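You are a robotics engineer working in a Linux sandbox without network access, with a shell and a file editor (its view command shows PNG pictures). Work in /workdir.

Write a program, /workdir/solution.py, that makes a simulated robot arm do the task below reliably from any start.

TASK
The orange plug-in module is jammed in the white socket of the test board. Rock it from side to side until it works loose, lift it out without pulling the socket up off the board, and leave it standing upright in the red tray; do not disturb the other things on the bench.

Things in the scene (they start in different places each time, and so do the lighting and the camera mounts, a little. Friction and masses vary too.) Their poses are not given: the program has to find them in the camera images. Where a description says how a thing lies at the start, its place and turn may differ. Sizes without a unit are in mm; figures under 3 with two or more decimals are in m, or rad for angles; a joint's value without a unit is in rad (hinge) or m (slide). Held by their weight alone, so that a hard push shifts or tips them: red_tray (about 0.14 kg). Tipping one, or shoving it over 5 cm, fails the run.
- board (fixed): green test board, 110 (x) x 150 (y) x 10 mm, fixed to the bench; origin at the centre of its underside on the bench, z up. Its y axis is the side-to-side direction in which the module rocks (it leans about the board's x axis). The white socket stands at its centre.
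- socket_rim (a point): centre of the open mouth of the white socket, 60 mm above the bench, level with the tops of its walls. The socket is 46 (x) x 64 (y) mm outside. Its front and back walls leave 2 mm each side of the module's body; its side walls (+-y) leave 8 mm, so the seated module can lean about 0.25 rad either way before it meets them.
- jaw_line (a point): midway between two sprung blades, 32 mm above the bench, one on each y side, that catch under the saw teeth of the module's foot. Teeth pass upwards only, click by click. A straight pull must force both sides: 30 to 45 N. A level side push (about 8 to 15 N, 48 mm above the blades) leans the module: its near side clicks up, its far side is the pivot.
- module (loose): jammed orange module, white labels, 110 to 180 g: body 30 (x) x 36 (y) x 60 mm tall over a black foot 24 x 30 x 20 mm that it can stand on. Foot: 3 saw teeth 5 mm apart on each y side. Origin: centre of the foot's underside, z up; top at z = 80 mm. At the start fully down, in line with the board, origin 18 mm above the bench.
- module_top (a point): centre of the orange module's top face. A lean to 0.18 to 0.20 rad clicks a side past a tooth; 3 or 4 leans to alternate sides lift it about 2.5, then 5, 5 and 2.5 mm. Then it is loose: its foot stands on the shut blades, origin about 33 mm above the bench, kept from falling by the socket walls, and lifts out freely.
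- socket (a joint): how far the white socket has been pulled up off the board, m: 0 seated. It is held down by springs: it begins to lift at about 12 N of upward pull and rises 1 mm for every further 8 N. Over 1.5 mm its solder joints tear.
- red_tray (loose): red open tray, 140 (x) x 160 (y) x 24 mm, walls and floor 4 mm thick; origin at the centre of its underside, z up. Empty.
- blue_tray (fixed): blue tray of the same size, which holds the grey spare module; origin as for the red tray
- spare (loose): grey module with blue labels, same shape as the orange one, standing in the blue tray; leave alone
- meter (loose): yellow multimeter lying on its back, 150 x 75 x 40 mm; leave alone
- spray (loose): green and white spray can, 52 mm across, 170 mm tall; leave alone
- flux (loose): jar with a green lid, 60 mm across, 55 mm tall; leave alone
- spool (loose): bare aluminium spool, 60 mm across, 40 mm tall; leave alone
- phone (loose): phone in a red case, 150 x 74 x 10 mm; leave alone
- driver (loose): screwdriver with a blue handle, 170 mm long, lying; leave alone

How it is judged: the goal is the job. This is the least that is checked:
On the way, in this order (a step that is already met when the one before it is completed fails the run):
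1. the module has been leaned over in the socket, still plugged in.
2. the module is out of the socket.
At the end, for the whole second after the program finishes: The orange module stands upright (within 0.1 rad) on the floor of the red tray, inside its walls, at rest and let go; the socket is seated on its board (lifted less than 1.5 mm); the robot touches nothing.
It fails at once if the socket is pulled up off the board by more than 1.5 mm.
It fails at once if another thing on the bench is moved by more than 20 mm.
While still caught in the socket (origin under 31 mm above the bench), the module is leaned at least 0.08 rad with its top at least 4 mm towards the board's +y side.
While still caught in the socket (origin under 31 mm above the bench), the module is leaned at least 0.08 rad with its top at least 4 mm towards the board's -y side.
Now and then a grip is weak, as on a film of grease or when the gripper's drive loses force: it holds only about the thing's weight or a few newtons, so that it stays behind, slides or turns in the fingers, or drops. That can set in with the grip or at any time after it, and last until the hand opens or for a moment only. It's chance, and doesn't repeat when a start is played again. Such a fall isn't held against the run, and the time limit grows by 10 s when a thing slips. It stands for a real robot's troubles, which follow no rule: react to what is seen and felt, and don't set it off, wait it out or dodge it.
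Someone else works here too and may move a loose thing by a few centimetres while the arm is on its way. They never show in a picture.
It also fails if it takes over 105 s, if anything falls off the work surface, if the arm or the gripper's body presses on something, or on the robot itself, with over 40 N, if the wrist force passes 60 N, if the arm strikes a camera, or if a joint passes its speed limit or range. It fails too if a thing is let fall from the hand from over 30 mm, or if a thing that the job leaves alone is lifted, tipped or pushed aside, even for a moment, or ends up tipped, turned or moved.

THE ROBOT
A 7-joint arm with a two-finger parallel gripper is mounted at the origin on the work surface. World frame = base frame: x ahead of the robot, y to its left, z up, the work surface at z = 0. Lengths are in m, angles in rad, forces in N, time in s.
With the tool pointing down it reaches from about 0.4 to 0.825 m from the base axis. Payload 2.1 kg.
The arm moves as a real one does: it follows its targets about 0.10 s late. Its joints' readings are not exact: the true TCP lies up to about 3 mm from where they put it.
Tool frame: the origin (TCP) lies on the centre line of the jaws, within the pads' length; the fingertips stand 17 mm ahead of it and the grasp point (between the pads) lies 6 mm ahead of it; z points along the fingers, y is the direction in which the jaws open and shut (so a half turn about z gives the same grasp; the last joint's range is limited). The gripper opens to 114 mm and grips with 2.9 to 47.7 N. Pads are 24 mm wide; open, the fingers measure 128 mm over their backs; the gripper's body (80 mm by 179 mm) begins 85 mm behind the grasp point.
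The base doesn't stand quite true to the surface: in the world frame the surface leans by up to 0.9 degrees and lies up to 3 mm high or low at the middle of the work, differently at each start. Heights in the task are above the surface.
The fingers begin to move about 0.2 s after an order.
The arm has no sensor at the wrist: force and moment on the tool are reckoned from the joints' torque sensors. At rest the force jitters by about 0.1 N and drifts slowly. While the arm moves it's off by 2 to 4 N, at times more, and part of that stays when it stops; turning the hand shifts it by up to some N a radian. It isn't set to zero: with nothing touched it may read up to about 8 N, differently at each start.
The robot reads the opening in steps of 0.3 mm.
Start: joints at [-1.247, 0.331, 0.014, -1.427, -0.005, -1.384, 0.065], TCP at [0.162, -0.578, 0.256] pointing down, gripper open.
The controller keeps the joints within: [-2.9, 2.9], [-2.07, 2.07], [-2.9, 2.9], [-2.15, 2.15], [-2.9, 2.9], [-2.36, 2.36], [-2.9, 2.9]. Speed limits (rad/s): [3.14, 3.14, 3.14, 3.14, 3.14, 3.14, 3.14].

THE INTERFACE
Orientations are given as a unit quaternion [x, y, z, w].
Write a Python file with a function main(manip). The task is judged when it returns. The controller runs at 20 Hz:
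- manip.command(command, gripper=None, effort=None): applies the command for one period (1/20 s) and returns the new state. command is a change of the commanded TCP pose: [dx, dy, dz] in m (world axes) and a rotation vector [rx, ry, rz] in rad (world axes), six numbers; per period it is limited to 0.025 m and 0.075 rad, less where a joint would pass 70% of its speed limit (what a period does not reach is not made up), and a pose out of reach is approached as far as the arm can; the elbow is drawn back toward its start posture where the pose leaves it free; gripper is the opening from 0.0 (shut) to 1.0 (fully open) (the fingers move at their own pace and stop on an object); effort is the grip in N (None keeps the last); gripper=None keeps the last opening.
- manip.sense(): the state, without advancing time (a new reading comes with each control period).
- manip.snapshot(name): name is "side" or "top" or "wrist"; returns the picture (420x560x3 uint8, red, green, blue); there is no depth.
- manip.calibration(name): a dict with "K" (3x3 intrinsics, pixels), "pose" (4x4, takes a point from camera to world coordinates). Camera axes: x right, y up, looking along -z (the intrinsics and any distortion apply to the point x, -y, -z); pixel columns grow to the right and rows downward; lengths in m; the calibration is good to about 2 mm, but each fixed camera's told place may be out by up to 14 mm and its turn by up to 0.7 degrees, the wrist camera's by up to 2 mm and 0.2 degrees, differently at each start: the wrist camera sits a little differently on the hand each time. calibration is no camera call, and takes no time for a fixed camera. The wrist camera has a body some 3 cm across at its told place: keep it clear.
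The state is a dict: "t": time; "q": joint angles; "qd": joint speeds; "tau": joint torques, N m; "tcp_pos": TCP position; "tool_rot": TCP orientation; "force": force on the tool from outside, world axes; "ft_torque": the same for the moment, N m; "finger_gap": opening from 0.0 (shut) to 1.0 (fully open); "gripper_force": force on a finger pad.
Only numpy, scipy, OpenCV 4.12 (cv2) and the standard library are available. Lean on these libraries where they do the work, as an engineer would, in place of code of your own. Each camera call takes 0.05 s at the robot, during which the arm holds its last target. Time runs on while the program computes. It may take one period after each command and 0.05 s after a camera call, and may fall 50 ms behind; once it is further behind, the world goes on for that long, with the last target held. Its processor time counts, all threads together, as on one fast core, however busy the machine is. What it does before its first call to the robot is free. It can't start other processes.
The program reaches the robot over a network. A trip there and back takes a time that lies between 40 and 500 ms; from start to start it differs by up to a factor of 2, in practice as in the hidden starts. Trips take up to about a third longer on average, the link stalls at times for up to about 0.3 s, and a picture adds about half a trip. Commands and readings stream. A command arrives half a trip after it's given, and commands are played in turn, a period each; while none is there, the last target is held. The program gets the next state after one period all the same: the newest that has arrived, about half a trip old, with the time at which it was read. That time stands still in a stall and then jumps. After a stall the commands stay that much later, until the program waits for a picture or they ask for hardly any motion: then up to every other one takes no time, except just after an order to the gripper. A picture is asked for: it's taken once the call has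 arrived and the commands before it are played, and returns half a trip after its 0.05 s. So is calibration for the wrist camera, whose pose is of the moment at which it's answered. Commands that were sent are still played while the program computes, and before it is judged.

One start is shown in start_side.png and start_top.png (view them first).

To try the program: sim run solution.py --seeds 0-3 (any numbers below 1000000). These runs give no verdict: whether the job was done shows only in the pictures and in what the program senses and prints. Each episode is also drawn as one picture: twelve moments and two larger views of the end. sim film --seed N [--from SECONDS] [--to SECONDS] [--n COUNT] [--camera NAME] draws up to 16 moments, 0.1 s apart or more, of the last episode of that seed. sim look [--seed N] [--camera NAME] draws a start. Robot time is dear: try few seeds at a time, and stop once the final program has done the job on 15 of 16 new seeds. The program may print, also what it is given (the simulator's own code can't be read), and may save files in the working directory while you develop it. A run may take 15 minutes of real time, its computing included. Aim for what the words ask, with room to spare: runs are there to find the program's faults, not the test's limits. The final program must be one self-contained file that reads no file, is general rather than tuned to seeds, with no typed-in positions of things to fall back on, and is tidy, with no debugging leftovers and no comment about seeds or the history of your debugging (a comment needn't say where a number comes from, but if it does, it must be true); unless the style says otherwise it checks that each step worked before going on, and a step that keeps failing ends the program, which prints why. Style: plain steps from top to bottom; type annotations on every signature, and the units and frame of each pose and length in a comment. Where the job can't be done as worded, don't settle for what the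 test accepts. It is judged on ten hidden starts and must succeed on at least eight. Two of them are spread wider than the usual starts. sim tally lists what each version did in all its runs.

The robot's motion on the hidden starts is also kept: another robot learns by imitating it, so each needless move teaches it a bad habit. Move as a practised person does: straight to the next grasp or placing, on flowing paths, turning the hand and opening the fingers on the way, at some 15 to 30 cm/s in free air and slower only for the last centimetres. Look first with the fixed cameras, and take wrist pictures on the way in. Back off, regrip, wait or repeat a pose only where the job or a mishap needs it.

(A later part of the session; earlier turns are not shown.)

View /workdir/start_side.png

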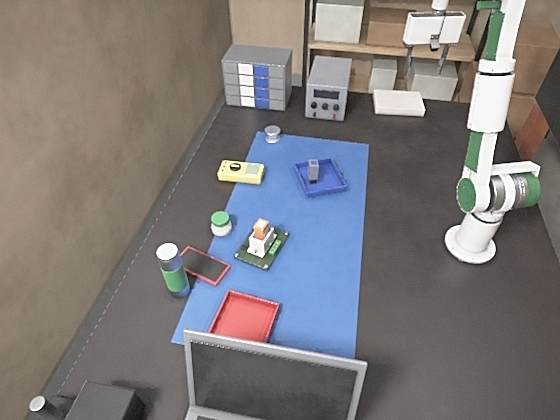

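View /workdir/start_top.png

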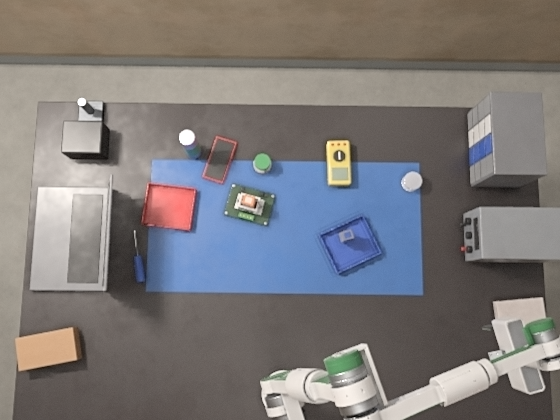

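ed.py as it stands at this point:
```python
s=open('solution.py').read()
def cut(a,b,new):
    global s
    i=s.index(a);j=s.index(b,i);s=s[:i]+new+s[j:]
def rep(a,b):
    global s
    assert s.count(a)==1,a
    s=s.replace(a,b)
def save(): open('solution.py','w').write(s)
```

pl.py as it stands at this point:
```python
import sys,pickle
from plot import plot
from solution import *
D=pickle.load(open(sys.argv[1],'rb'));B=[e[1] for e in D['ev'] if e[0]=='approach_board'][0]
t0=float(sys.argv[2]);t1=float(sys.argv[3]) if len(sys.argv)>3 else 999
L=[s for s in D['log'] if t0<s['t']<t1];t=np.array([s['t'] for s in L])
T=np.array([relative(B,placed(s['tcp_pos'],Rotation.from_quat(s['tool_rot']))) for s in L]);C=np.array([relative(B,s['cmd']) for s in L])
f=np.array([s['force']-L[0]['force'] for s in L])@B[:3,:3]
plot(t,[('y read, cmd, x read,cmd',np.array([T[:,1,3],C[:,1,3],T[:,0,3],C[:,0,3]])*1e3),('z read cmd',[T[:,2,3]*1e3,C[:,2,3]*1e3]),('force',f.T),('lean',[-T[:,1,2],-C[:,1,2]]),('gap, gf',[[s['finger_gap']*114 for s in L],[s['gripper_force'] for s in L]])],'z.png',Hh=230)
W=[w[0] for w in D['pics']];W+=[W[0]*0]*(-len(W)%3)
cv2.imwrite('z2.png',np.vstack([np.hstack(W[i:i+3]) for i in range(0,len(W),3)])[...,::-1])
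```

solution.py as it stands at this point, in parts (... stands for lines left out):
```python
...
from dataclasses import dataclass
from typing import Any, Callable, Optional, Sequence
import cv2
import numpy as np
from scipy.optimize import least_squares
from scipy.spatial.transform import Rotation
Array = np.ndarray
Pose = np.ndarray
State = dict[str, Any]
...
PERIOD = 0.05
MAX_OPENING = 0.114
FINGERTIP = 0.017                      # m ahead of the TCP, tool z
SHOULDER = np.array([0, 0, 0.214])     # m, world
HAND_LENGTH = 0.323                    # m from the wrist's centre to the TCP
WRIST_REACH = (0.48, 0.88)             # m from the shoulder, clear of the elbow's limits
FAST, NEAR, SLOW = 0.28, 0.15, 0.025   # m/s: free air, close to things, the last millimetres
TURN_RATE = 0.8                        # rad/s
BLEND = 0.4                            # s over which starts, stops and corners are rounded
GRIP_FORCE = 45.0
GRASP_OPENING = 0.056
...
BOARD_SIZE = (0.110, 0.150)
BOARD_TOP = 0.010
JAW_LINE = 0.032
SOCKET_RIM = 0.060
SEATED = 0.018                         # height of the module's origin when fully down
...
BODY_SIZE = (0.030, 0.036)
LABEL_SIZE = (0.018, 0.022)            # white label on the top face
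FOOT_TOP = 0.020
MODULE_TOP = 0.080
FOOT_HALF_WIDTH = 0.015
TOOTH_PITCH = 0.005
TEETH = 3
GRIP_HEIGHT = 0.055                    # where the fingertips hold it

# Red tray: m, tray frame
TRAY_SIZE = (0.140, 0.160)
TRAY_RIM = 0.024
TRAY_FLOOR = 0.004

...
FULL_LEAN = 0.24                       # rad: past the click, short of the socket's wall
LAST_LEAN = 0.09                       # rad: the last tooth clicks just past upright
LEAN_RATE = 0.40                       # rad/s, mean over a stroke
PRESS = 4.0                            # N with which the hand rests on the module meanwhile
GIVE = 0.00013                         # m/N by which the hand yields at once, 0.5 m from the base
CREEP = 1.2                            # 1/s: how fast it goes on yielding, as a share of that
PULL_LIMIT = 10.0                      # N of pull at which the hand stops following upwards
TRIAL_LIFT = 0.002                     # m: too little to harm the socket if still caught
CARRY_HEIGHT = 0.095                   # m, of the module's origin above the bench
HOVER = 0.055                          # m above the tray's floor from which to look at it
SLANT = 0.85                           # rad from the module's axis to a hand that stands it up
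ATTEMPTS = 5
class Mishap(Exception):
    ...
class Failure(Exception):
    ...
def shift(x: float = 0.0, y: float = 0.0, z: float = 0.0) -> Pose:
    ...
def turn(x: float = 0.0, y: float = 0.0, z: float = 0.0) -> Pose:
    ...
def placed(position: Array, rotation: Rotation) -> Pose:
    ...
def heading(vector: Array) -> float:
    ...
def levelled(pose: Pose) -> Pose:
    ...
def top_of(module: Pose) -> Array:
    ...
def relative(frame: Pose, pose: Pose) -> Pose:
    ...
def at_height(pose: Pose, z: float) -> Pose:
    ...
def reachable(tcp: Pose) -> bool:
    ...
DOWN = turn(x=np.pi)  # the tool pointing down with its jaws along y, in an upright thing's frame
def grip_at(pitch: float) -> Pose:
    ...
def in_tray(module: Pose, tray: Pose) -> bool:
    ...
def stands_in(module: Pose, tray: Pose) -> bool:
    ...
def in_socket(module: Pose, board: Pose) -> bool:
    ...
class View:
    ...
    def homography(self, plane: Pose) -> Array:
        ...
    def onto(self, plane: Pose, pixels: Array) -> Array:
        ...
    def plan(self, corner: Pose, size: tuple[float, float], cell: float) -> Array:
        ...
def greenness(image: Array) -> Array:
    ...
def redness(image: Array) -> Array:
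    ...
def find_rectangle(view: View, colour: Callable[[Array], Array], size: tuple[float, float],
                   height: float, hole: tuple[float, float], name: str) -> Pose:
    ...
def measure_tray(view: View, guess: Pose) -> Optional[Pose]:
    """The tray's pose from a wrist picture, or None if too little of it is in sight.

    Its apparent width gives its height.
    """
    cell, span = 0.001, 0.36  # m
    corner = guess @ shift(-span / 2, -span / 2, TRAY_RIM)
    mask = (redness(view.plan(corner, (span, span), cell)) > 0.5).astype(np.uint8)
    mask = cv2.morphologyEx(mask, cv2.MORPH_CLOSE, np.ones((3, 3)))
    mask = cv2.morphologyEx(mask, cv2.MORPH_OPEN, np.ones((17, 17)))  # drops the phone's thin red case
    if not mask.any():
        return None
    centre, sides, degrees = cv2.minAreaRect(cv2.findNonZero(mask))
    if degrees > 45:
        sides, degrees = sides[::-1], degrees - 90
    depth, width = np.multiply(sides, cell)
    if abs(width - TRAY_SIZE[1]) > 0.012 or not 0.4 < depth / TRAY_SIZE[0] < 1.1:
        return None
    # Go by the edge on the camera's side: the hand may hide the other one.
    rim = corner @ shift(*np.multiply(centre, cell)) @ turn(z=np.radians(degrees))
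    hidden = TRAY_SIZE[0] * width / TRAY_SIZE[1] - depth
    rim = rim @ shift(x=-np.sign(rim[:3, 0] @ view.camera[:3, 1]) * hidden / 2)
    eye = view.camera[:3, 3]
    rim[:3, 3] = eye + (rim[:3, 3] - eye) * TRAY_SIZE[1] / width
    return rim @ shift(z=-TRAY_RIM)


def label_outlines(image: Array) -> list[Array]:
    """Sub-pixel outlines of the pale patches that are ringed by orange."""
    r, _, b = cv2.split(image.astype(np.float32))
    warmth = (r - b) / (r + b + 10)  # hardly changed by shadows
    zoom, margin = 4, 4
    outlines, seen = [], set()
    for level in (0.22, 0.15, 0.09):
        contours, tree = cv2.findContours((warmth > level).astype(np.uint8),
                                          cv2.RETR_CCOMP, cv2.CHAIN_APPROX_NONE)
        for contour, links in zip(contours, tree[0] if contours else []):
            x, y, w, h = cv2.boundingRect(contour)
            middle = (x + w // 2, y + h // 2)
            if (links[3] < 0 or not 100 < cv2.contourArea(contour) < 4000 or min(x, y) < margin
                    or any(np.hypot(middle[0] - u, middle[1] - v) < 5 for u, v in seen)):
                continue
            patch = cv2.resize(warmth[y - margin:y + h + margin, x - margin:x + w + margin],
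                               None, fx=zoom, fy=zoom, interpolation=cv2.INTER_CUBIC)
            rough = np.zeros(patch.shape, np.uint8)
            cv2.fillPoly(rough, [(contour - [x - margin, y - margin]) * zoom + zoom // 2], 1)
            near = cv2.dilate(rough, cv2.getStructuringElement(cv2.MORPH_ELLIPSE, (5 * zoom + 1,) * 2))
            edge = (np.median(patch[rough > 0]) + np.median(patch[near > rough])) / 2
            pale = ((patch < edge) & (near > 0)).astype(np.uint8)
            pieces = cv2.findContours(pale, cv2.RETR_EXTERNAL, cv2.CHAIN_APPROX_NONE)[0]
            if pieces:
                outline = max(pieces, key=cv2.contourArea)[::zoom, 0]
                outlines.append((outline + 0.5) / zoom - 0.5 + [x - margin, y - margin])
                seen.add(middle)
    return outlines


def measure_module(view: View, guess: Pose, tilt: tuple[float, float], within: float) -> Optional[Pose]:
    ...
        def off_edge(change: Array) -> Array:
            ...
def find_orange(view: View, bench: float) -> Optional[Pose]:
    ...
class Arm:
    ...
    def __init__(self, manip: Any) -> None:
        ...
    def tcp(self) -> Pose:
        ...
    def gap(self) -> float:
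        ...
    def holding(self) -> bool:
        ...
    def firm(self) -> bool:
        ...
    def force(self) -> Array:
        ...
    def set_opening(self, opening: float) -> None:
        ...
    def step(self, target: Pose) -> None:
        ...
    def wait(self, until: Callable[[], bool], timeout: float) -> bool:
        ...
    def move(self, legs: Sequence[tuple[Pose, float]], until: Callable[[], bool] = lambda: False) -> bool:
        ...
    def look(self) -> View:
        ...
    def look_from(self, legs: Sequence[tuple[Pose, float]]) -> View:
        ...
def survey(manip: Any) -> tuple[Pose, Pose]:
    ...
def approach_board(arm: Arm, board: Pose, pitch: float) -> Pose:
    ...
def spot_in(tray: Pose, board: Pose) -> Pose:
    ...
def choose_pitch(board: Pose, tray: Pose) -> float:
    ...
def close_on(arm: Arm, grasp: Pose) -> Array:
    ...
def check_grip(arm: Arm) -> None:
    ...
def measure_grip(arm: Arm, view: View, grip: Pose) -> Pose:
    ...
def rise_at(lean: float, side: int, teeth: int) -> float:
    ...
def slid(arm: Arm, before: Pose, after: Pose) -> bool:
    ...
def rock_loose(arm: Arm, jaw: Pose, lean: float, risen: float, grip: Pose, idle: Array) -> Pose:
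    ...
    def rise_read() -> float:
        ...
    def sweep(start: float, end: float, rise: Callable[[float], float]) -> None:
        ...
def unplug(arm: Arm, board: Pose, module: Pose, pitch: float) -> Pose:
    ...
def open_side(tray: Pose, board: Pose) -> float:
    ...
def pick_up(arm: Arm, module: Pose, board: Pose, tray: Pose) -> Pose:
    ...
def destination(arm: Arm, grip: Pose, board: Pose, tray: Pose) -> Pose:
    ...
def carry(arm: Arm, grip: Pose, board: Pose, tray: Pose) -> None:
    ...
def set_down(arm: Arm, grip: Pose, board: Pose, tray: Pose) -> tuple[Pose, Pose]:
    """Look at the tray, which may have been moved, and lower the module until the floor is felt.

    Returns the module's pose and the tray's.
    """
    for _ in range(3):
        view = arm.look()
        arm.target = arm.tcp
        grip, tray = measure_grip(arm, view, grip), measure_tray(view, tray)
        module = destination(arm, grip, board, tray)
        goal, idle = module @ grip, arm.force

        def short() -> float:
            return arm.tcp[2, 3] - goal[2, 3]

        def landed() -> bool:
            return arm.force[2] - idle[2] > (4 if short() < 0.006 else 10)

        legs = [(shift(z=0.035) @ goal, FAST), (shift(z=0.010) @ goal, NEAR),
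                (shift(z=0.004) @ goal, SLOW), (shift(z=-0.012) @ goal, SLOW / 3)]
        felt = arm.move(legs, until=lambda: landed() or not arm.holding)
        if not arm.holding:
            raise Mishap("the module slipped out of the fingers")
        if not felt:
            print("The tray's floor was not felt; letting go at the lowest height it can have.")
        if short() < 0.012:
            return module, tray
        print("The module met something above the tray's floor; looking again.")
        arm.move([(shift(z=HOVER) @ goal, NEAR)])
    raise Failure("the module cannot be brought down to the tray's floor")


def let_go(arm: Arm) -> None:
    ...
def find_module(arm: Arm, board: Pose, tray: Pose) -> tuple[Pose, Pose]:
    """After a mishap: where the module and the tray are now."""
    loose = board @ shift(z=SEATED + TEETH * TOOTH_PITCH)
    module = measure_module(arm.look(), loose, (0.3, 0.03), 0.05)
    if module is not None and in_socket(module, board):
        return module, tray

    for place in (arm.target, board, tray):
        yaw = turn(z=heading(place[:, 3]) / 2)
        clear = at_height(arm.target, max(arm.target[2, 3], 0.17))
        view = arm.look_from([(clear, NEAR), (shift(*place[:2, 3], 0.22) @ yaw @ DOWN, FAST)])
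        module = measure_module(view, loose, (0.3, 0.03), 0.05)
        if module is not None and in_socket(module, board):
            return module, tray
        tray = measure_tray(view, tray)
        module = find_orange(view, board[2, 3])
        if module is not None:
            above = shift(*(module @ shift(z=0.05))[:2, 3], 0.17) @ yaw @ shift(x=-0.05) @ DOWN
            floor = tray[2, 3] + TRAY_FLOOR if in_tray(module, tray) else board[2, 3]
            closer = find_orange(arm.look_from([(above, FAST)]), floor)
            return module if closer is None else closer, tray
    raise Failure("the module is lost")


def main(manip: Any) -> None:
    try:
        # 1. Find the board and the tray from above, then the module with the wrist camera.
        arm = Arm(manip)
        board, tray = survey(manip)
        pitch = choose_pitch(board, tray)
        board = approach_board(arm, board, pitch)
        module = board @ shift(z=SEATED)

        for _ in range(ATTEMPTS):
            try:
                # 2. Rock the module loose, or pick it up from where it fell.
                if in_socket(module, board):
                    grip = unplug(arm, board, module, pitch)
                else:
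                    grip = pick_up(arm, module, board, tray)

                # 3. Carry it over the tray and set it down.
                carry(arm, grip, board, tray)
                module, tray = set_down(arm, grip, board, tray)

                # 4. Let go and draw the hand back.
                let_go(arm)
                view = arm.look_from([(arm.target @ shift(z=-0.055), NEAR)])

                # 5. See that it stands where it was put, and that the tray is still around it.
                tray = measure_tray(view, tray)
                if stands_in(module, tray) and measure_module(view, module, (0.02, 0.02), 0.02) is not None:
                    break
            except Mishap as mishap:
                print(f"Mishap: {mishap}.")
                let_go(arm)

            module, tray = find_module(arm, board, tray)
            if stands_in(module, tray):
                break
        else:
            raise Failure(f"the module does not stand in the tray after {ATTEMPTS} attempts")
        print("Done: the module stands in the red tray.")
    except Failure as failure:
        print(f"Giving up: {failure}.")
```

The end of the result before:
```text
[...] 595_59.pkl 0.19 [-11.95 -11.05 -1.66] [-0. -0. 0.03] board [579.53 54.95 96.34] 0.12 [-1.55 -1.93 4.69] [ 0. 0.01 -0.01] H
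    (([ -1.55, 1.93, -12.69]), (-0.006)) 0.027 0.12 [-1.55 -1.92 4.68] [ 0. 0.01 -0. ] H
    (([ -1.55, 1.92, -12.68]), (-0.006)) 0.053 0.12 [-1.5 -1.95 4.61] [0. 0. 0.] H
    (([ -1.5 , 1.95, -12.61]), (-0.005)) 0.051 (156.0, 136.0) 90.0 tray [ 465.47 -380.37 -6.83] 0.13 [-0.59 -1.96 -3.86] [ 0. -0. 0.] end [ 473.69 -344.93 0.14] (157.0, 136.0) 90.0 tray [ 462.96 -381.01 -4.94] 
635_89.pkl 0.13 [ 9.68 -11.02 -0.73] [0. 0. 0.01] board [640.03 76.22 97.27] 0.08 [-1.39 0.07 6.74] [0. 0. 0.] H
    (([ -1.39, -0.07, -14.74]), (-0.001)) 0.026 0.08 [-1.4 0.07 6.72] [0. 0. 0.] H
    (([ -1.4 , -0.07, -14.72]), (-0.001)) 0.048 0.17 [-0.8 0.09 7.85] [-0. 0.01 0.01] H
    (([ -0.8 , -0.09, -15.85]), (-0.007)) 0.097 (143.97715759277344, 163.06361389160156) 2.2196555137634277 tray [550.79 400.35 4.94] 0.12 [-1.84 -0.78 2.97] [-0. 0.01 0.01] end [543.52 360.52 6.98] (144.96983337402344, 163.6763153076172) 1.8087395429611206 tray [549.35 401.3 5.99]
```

```bash
cd /workdir; python3 - <<'E'
from ed import *
rep("GRIP_HEIGHT = 0.055","GRIP_HEIGHT = 0.057")
rep("    if not mask.any():","    if not mask.any() or view.camera[2, 2] < 0.8:  # seen at a slant, its walls would widen it")
rep("def label_outlines",'''def track_tray(view: View, tray: Pose) -> Pose:
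    """The tray's pose as a wrist picture shows it, or else as it was last seen."""
    seen = measure_tray(view, tray)
    if seen is None:
        print("The tray is not in clear view; going by where it was last seen.")
    return tray if seen is None else seen


def label_outlines''')
import ed
ed.s=ed.s.replace("tray = measure_tray(view, tray)","tray = track_tray(view, tray)").replace("grip), measure_tray(view, tray)","grip), track_tray(view, tray)")
save()
E
cat > fault.py <<'E'
FS={'n':0,'done':False}
def HOOK(arm):
    if FS['done'] or PH[0]!=FPH: return
    FS['n']+=1
    if FS['n']==FN:
        print('FAULT',arm.state['t'],arm.target[:3,3])
        if FK=='weak': arm.manip.command([0]*6,gripper=0,effort=2.9);FS['done']=True
        else: arm.order=.044/.114
    if FS['n']==FN+5: arm.order=0.;FS['done']=True
E
cat > f.sh <<'E'
# phase step kind seed
(cat solution.py harness.py; echo "FPH='$1';FN=$2;FK='$3'"; cat fault.py) > dev2.py; sim run dev2.py --seeds $4 | grep -v -E "close_on|measure_grip|choose_pitch"
E
sh f.sh rock_loose 25 weak 16; sh f.sh carry 1 drop 17; sh f.sh carry 18 drop 18;  sh f.sh carry 33 drop 19
```

```text
seed 16: ran (21.38 s)
  peaks (forces smoothed over 0.04 s; joint_speed as a share of its limit): {'wrist_N': 23.18, 'joint_speed': 0.26}; upsets: ['red_tray was moved 20 mm at 15.8 s']
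  printed:
    4.1 approach_board [531.3  54.8   5.5] [ 0.     0.    -0.147] 
    FAULT 7.1833 [0.532 0.062 0.098]
    Mishap: the grip gave way while rocking.
    8.7 find_module [528.2  56.5  25.7] [-0.069  0.005 -0.146] | [345. 295.   0.] [0.    0.    0.109] 
    14.6 rock_loose [ 0.4  0.9 73.7] [3.142 0.    0.   ] 
       F min [-3.4 -4.2 -4.6] max [ 3.4  5.  11.8] end [ 0.   0.9 -2.1] rise 15.9 q4 -1.85
    16.9 measure_tray [379.3 305.4  -1.7] [0.    0.    0.109] 
    18.1 set_down [381.6 284.5   2.3] [0.    0.    0.109] | [379.3 305.4  -1.7] [0.    0.    0.109] landed [382.4 286.5   8.5] [ 0.001 -0.002  0.113]
    19.9 measure_tray [379.1 307.2   1.7] [0.    0.    0.109] 
    Done: the module stands in the red tray.
    d/r_520_40.pkl
seed 16 drawn, picture: /workdir/pics/film_19_16.png
1 run
seed 17: ran (23.27 s)
  peaks (forces smoothed over 0.04 s; joint_speed as a share of its limit): {'wrist_N': 22.5, 'joint_speed': 0.27}
  printed:
    4.0 approach_board [560.8  38.6   5.3] [ 0.     0.    -0.129] 
    11.2 rock_loose [ 2.5  1.  75.3] [3.142 0.04  0.   ] 
       F min [-4.1 -3.1 -6.7] max [ 2.2  7.4 11.5] end [ 0.5  0.3 -2. ] rise 16.1 q4 -1.74
    FAULT 11.2083 [0.56  0.041 0.113]
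    Mishap: the module slipped out of the fingers.
    13.4 find_module [558.7  40.5  37.1] [-0.013  0.001 -0.128] | [355. 245.   0.] [0.    0.    0.049] 
    16.7 rock_loose [ 1.3  1.1 74. ] [3.142 0.04  0.   ] 
       F min [-4.9 -5.5 -5.9] max [ 1.5  5.  12.3] end [ 0.5 -2.7  0.2] rise 15.7 q4 -1.74
    18.9 measure_tray [379.1 230.8   1. ] [0.    0.    0.062] 
    20.0 set_down [379.4 224.7   5. ] [0.    0.    0.062] | [379.1 230.8   1. ] [0.    0.    0.062] landed [379.1 222.8  10.2] [-0.005  0.003  0.065]
    21.8 measure_tray [379.1 230.8   1. ] [0.    0.    0.062] 
    Done: the module stands in the red tray.
    d/r_540_54.pkl
seed 17 drawn, picture: /workdir/pics/film_20_17.png
1 run
seed 18: ran (55.95 s, 0.23 s of it while the program computed)
  peaks (forces smoothed over 0.04 s; joint_speed as a share of its limit): {'wrist_N': 9.71, 'joint_speed': 0.64}; upsets: ['red_tray was moved 35 mm at 12.9 s']
  printed:
    /workdir/dev2.py:686: UserWarning: Gimbal lock detected. Setting third angle to zero since it is not possible to uniquely determine all angles.
      module = find_orange(view, board[2, 3])
    /workdir/dev2.py:690: UserWarning: Gimbal lock detected. Setting third angle to zero since it is not possible to uniquely determine all angles.
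      closer = find_orange(arm.look_from([(above, FAST)]), floor)
    /workdir/dev2.py:743: UserWarning: Gimbal lock detected. Setting third angle to zero since it is not possible to uniquely determine all angles.
      if isinstance(r,tuple): return ' | '.join(_fmt(x) for x in r)
    /workdir/dev2.py:710: UserWarning: Gimbal lock detected. Setting third angle to zero since it is not possible to uniquely determine all angles.
      grip = pick_up(arm, module, board, tray)
    /workdir/dev2.py:639: UserWarning: Gimbal lock detected. Setting third angle to zero since it is not possible to uniquely determine all angles.
    3.8 approach_board [465.7 -10.    3.4] [ 0.     0.    -0.391] 
    10.9 rock_loose [ 3.7  1.4 76.6] [3.142 0.04  0.   ] 
       F min [-5.6 -1.7 -6.6] max [1.  8.5 9.2] end [ 0.2  3.4 -1. ] rise 15.9 q4 -1.99
    FAULT 11.825 [0.484 0.051 0.174]
    Mishap: the module slipped out of the fingers.
    15.1 measure_tray [545.8 401.5  12.7] [0.    0.    0.164] 
    15.1 find_orange [507.  143.   18.4] [-2.085 -1.571  0.   ] 
    16.5 find_orange [510.7 142.5  18.4] [-1.813 -1.571  0.   ] 
    16.5 find_module [510.7 142.5  18.4] [-1.813 -1.571  0.   ] | [545.8 401.5  12.7] [0.    0.    0.164] 
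    20.1 pick_up [11.  0. 52.] [ 0.    -1.571  0.   ] 
    25.6 measure_tray [547.7 404.1   6.2] [0.    0.    0.157] 
    The tray's floor was not felt; letting go at the lowest height it can have.
    28.4 set_down [555.4 443.4  28.3] [ 1.375 -1.571  0.   ] | [547.7 404.1   6.2] [0.    0.    0.157] landed [555.3 442.4  16.5] [ 0.9   -1.569  0.475]
    30.2 measure_tray [544.4 405.6   6.2] [0.    0.    0.157] 
    34.6 measure_tray [544.5 405.1   8.4] [0.    0.    0.157] 
    34.6 find_orange [549.2 435.1  18.4] [ 1.402 -1.571  0.   ] 
    35.9 find_orange [554.4 432.4  27.4] [ 1.397 -1.571  0.   ] 
    35.9 find_module [554.4 432.4  27.4] [ 1.397 -1.571  0.   ] | [544.5 405.1   8.4] [0.    0.    0.157] 
    39.8 pick_up [12.8  0.  68.2] [3.142 0.85  0.   ] 
    45.7 measure_tray None 
    The tray is not in clear view; going by where it was last seen.
    47.1 set_down [540.7 385.5  12.4] [ 0.     0.    -1.758] | [544.5 405.1   8.4] [0.    0.    0.157] landed [540.8 384.2  12.6] [-0.002  0.001 -1.76 ]
    49.0 measure_tray None 
    The tray is not in clear view; going by where it was last seen.
    53.4 measure_tray [547.4 399.5   8.4] [0.    0.    0.157] 
    53.4 find_orange [543.5 380.6   7.8] [ 0.001 -0.005 -0.176] 
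    54.5 find_orange [543.9 380.2   8.1] [ 0.    -0.002 -0.183] 
    54.5 find_module [543.9 380.2   8.1] [ 0.    -0.002 -0.183] | [547.4 399.5   8.4] [0.    0.    0.157] 
    Done: the module stands in the red tray.
    d/r_470_0.pkl
seed 18 drawn, picture: /workdir/pics/film_21_18.png
1 run
seed 19: ran (57.33 s, 0.65 s of it while the program computed)
  peaks (forces smoothed over 0.04 s; joint_speed as a share of its limit): {'wrist_N': 11.85, 'joint_speed': 0.56}
  printed:
    /workdir/dev2.py:686: UserWarning: Gimbal lock detected. Setting third angle to zero since it is not possible to uniquely determine all angles.
      module = find_orange(view, board[2, 3])
    /workdir/dev2.py:690: UserWarning: Gimbal lock detected. Setting third angle to zero since it is not possible to uniquely determine all angles.
      closer = find_orange(arm.look_from([(above, FAST)]), floor)
    /workdir/dev2.py:743: UserWarning: Gimbal lock detected. Setting third angle to zero since it is not possible to uniquely determine all angles.
      if isinstance(r,tuple): return ' | '.join(_fmt(x) for x in r)
    /workdir/dev2.py:710: UserWarning: Gimbal lock detected. Setting third angle to zero since it is not possible to uniquely determine all angles.
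      grip = pick_up(arm, module, board, tray)
    /workdir/dev2.py:639: UserWarning: Gimbal lock detected. Setting third angle to zero since it is not possible to uniquely determine all angles.
    4.1 approach_board [491.3  51.7   0.2] [ 0.     0.    -0.439] 
    11.0 rock_loose [ 1.7  0.3 73.3] [3.142 0.04  0.   ] 
       F min [-6.  -2.2 -4. ] max [0.2 5.2 9.6] end [ 0.1 -0.7 -1.7] rise 16.1 q4 -1.98
    FAULT 12.625 [0.376 0.224 0.132]
    13.2 measure_tray [362.9 220.6  -0.9] [ 0.     0.    -0.034] 
    The tray's floor was not felt; letting go at the lowest height it can have.
    16.0 set_down [378.1 216.    3.1] [ 0.     0.    -0.034] | [362.9 220.6  -0.9] [ 0.     0.    -0.034] landed [377.8 215.6  -7.3] [-0.     0.001 -0.036]
    18.1 measure_tray [361.6 222.7  -4.2] [ 0.     0.    -0.034] 
    19.9 measure_tray [362.2 223.3   7.4] [ 0.     0.    -0.024] 
    19.9 find_orange [374.1 227.2  15.2] [-1.602 -1.571  0.   ] 
    21.0 find_orange [377.  227.3  26.4] [-1.625 -1.571  0.   ] 
    21.0 find_module [377.  227.3  26.4] [-1.625 -1.571  0.   ] | [362.2 223.3   7.4] [ 0.     0.    -0.024] 
    24.8 pick_up [11.  0. 52.] [ 0.    -1.571  0.   ] 
    29.2 measure_tray None 
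    The tray is not in clear view; going by where it was last seen.
    31.2 set_down [338.2 255.2  29.4] [ 2.216 -1.571  0.   ] | [362.2 223.3   7.4] [ 0.     0.    -0.024] landed [337.6 254.7  24.7] [ 1.638 -1.569  0.584]
    33.0 measure_tray [361.7 222.7   0.2] [ 0.     0.    -0.024] 
    36.1 measure_tray [361.8 222.9   4.7] [ 0.     0.    -0.024] 
    36.1 find_orange [346.8 239.9  15.2] [ 2.237 -1.571  0.   ] 
    37.2 find_orange [347.5 241.3  23.7] [ 2.235 -1.571  0.   ] 
    37.2 find_module [347.5 241.3  23.7] [ 2.235 -1.571  0.   ] | [361.8 222.9   4.7] [ 0.     0.    -0.024] 
    41.3 pick_up [12.8  0.  68.2] [-3.142 -0.85  -3.142] 
    47.0 measure_tray [359.8 222.2  -7.4] [ 0.     0.    -0.024] 
    48.3 set_down [372.  206.4  -3.4] [ 0.     0.    -0.914] | [359.8 222.2  -7.4] [ 0.     0.    -0.024] landed [370.9 206.4  -1. ] [-0.003  0.005 -0.916]
    50.0 measure_tray [364.5 221.    5.7] [ 0.     0.    -0.024] 
    54.5 measure_tray [363.5 221.1   5.7] [ 0.     0.    -0.024] 
    54.5 find_orange [388.  170.1  15.2] [-0.851 -1.571  0.   ] 
    55.9 find_orange [371.4 207.2   6.7] [-0.001 -0.001  0.655] 
    55.9 find_module [371.4 207.2   6.7] [-0.001 -0.001  0.655] | [363.5 221.1   5.7] [ 0.     0.    -0.024] 
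    Done: the module stands in the red tray.
    d/r_505_64.pkl
seed 19 drawn, picture: /workdir/pics/film_22_19.png
1 run
```

View /workdir/pics/film_21_18.png

```bash
cd /workdir; python3 pl.py d/r_505_64.pkl 0; python3 -c "
import pickle,numpy as np,cv2
W=[w[0] for w in pickle.load(open('d/r_505_64.pkl','rb'))['pics']][5:];W+=[W[0]*0]*(-len(W)%4)
cv2.imwrite('z2.png',np.vstack([np.hstack(W[i:i+4]) for i in range(0,len(W),4)])[...,::-1])
for f in ('505_64','470_0'):
  L=pickle.load(open(f'd/r_{f}.pkl','rb'))['log'];Q=np.array([s['q'] for s in L]);print(Q.min(0).round(2),Q.max(0).round(2))"; wc -l solution.py; grep -n "^def \|^class " solution.py
```

View /workdir/z2.png

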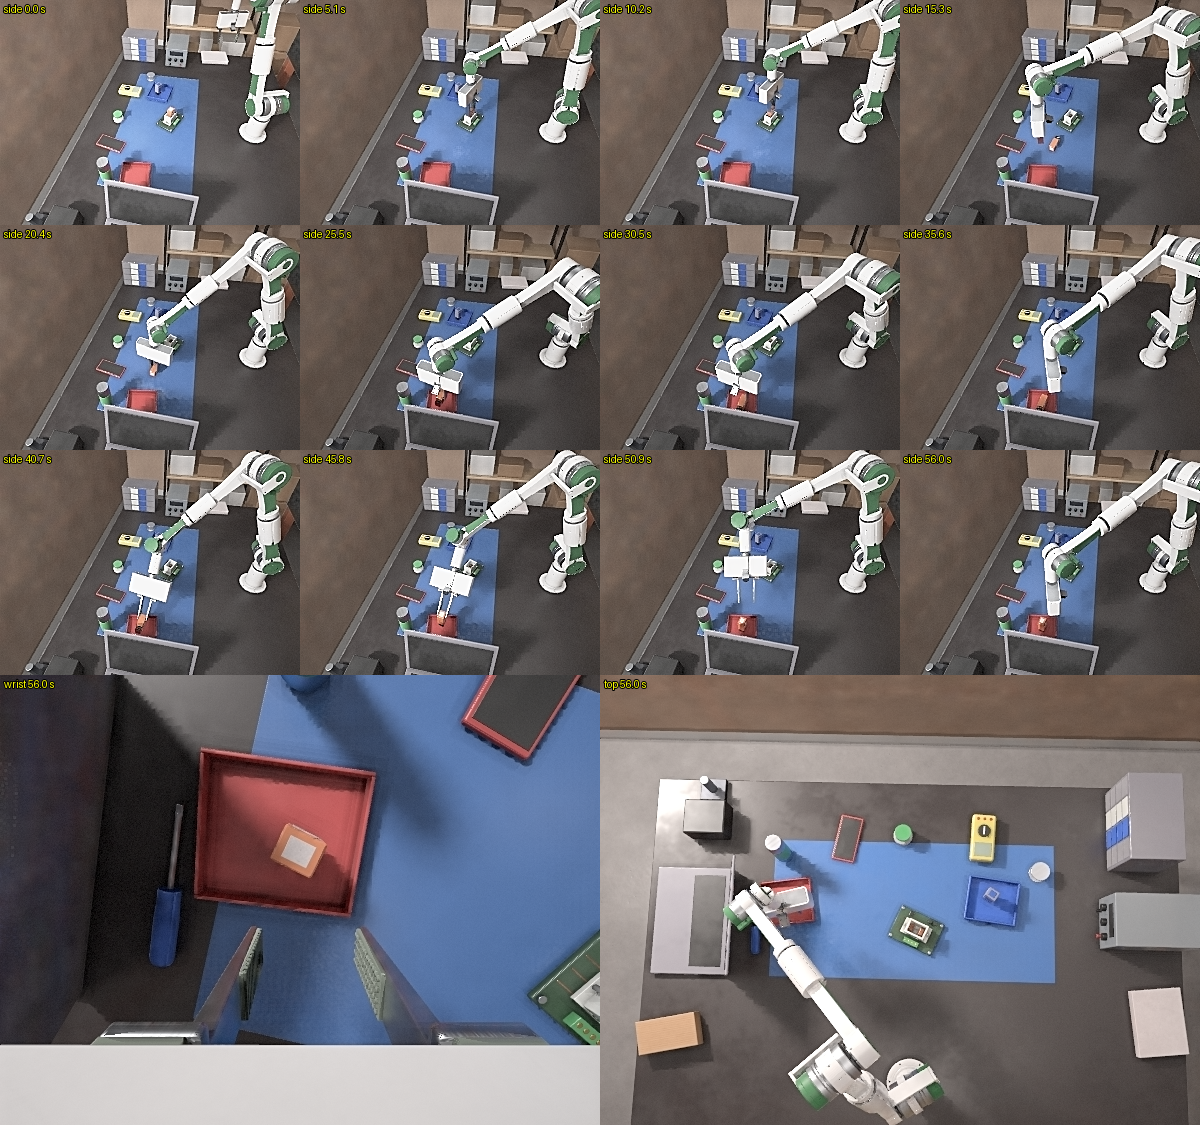

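```text
[-1.25 -0.15 -0.35 -2.13 -0.21 -1.55 -2.53] [ 0.95  0.53  0.4  -1.43  0.74 -0.79  1.49]
[-1.25 -0.06 -0.27 -2.   -0.23 -1.51 -1.81] [ 0.89  0.65  0.36 -1.27  1.23 -0.56  2.44]
735 solution.py
69:class Mishap(Exception):
73:class Failure(Exception):
79:def shift(x: float = 0.0, y: float = 0.0, z: float = 0.0) -> Pose:
86:def turn(x: float = 0.0, y: float = 0.0, z: float = 0.0) -> Pose:
93:def placed(position: Array, rotation: Rotation) -> Pose:
98:def heading(vector: Array) -> float:
103:def levelled(pose: Pose) -> Pose:
108:def top_of(module: Pose) -> Array:
113:def relative(frame: Pose, pose: Pose) -> Pose:
118:def at_height(pose: Pose, z: float) -> Pose:
123:def reachable(tcp: Pose) -> bool:
131:def grip_at(pitch: float) -> Pose:
136:def in_tray(module: Pose, tray: Pose) -> bool:
141:def stands_in(module: Pose, tray: Pose) -> bool:
145:def in_socket(module: Pose, board: Pose) -> bool:
153:class View:
174:def greenness(image: Array) -> Array:
180:def redness(image: Array) -> Array:
186:def find_rectangle(view: View, colour: Callable[[Array], Array], size: tuple[float, float],
211:def measure_tray(view: View, guess: Pose) -> Optional[Pose]:
238:def track_tray(view: View, tray: Pose) -> Pose:
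246:def label_outlines(image: Array) -> list[Array]:
276:def measure_module(view: View, guess: Pose, tilt: tuple[float, float], within: float) -> Optional[Pose]:
303:def find_orange(view: View, bench: float) -> Optional[Pose]:
334:class Arm:
420:def survey(manip: Any) -> tuple[Pose, Pose]:
429:def approach_board(arm: Arm, board: Pose, pitch: float) -> Pose:
444:def spot_in(tray: Pose, board: Pose) -> Pose:
453:def choose_pitch(board: Pose, tray: Pose) -> float:
463:def close_on(arm: Arm, grasp: Pose) -> Array:
485:def check_grip(arm: Arm) -> None:
490:def measure_grip(arm: Arm, view: View, grip: Pose) -> Pose:
499:def rise_at(lean: float, side: int, teeth: int) -> float:
506:def slid(arm: Arm, before: Pose, after: Pose) -> bool:
512:def rock_loose(arm: Arm, jaw: Pose, lean: float, risen: float, grip: Pose, idle: Array) -> Pose:
564:def unplug(arm: Arm, board: Pose, module: Pose, pitch: float) -> Pose:
580:def open_side(tray: Pose, board: Pose) -> float:
587:def pick_up(arm: Arm, module: Pose, board: Pose, tray: Pose) -> Pose:
608:def destination(arm: Arm, grip: Pose, board: Pose, tray: Pose) -> Pose:
621:def carry(arm: Arm, grip: Pose, board: Pose, tray: Pose) -> None:
631:def set_down(arm: Arm, grip: Pose, board: Pose, tray: Pose) -> tuple[Pose, Pose]:
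663:def let_go(arm: Arm) -> None:
671:def find_module(arm: Arm, board: Pose, tray: Pose) -> tuple[Pose, Pose]:
695:def main(manip: Any) -> None:
```

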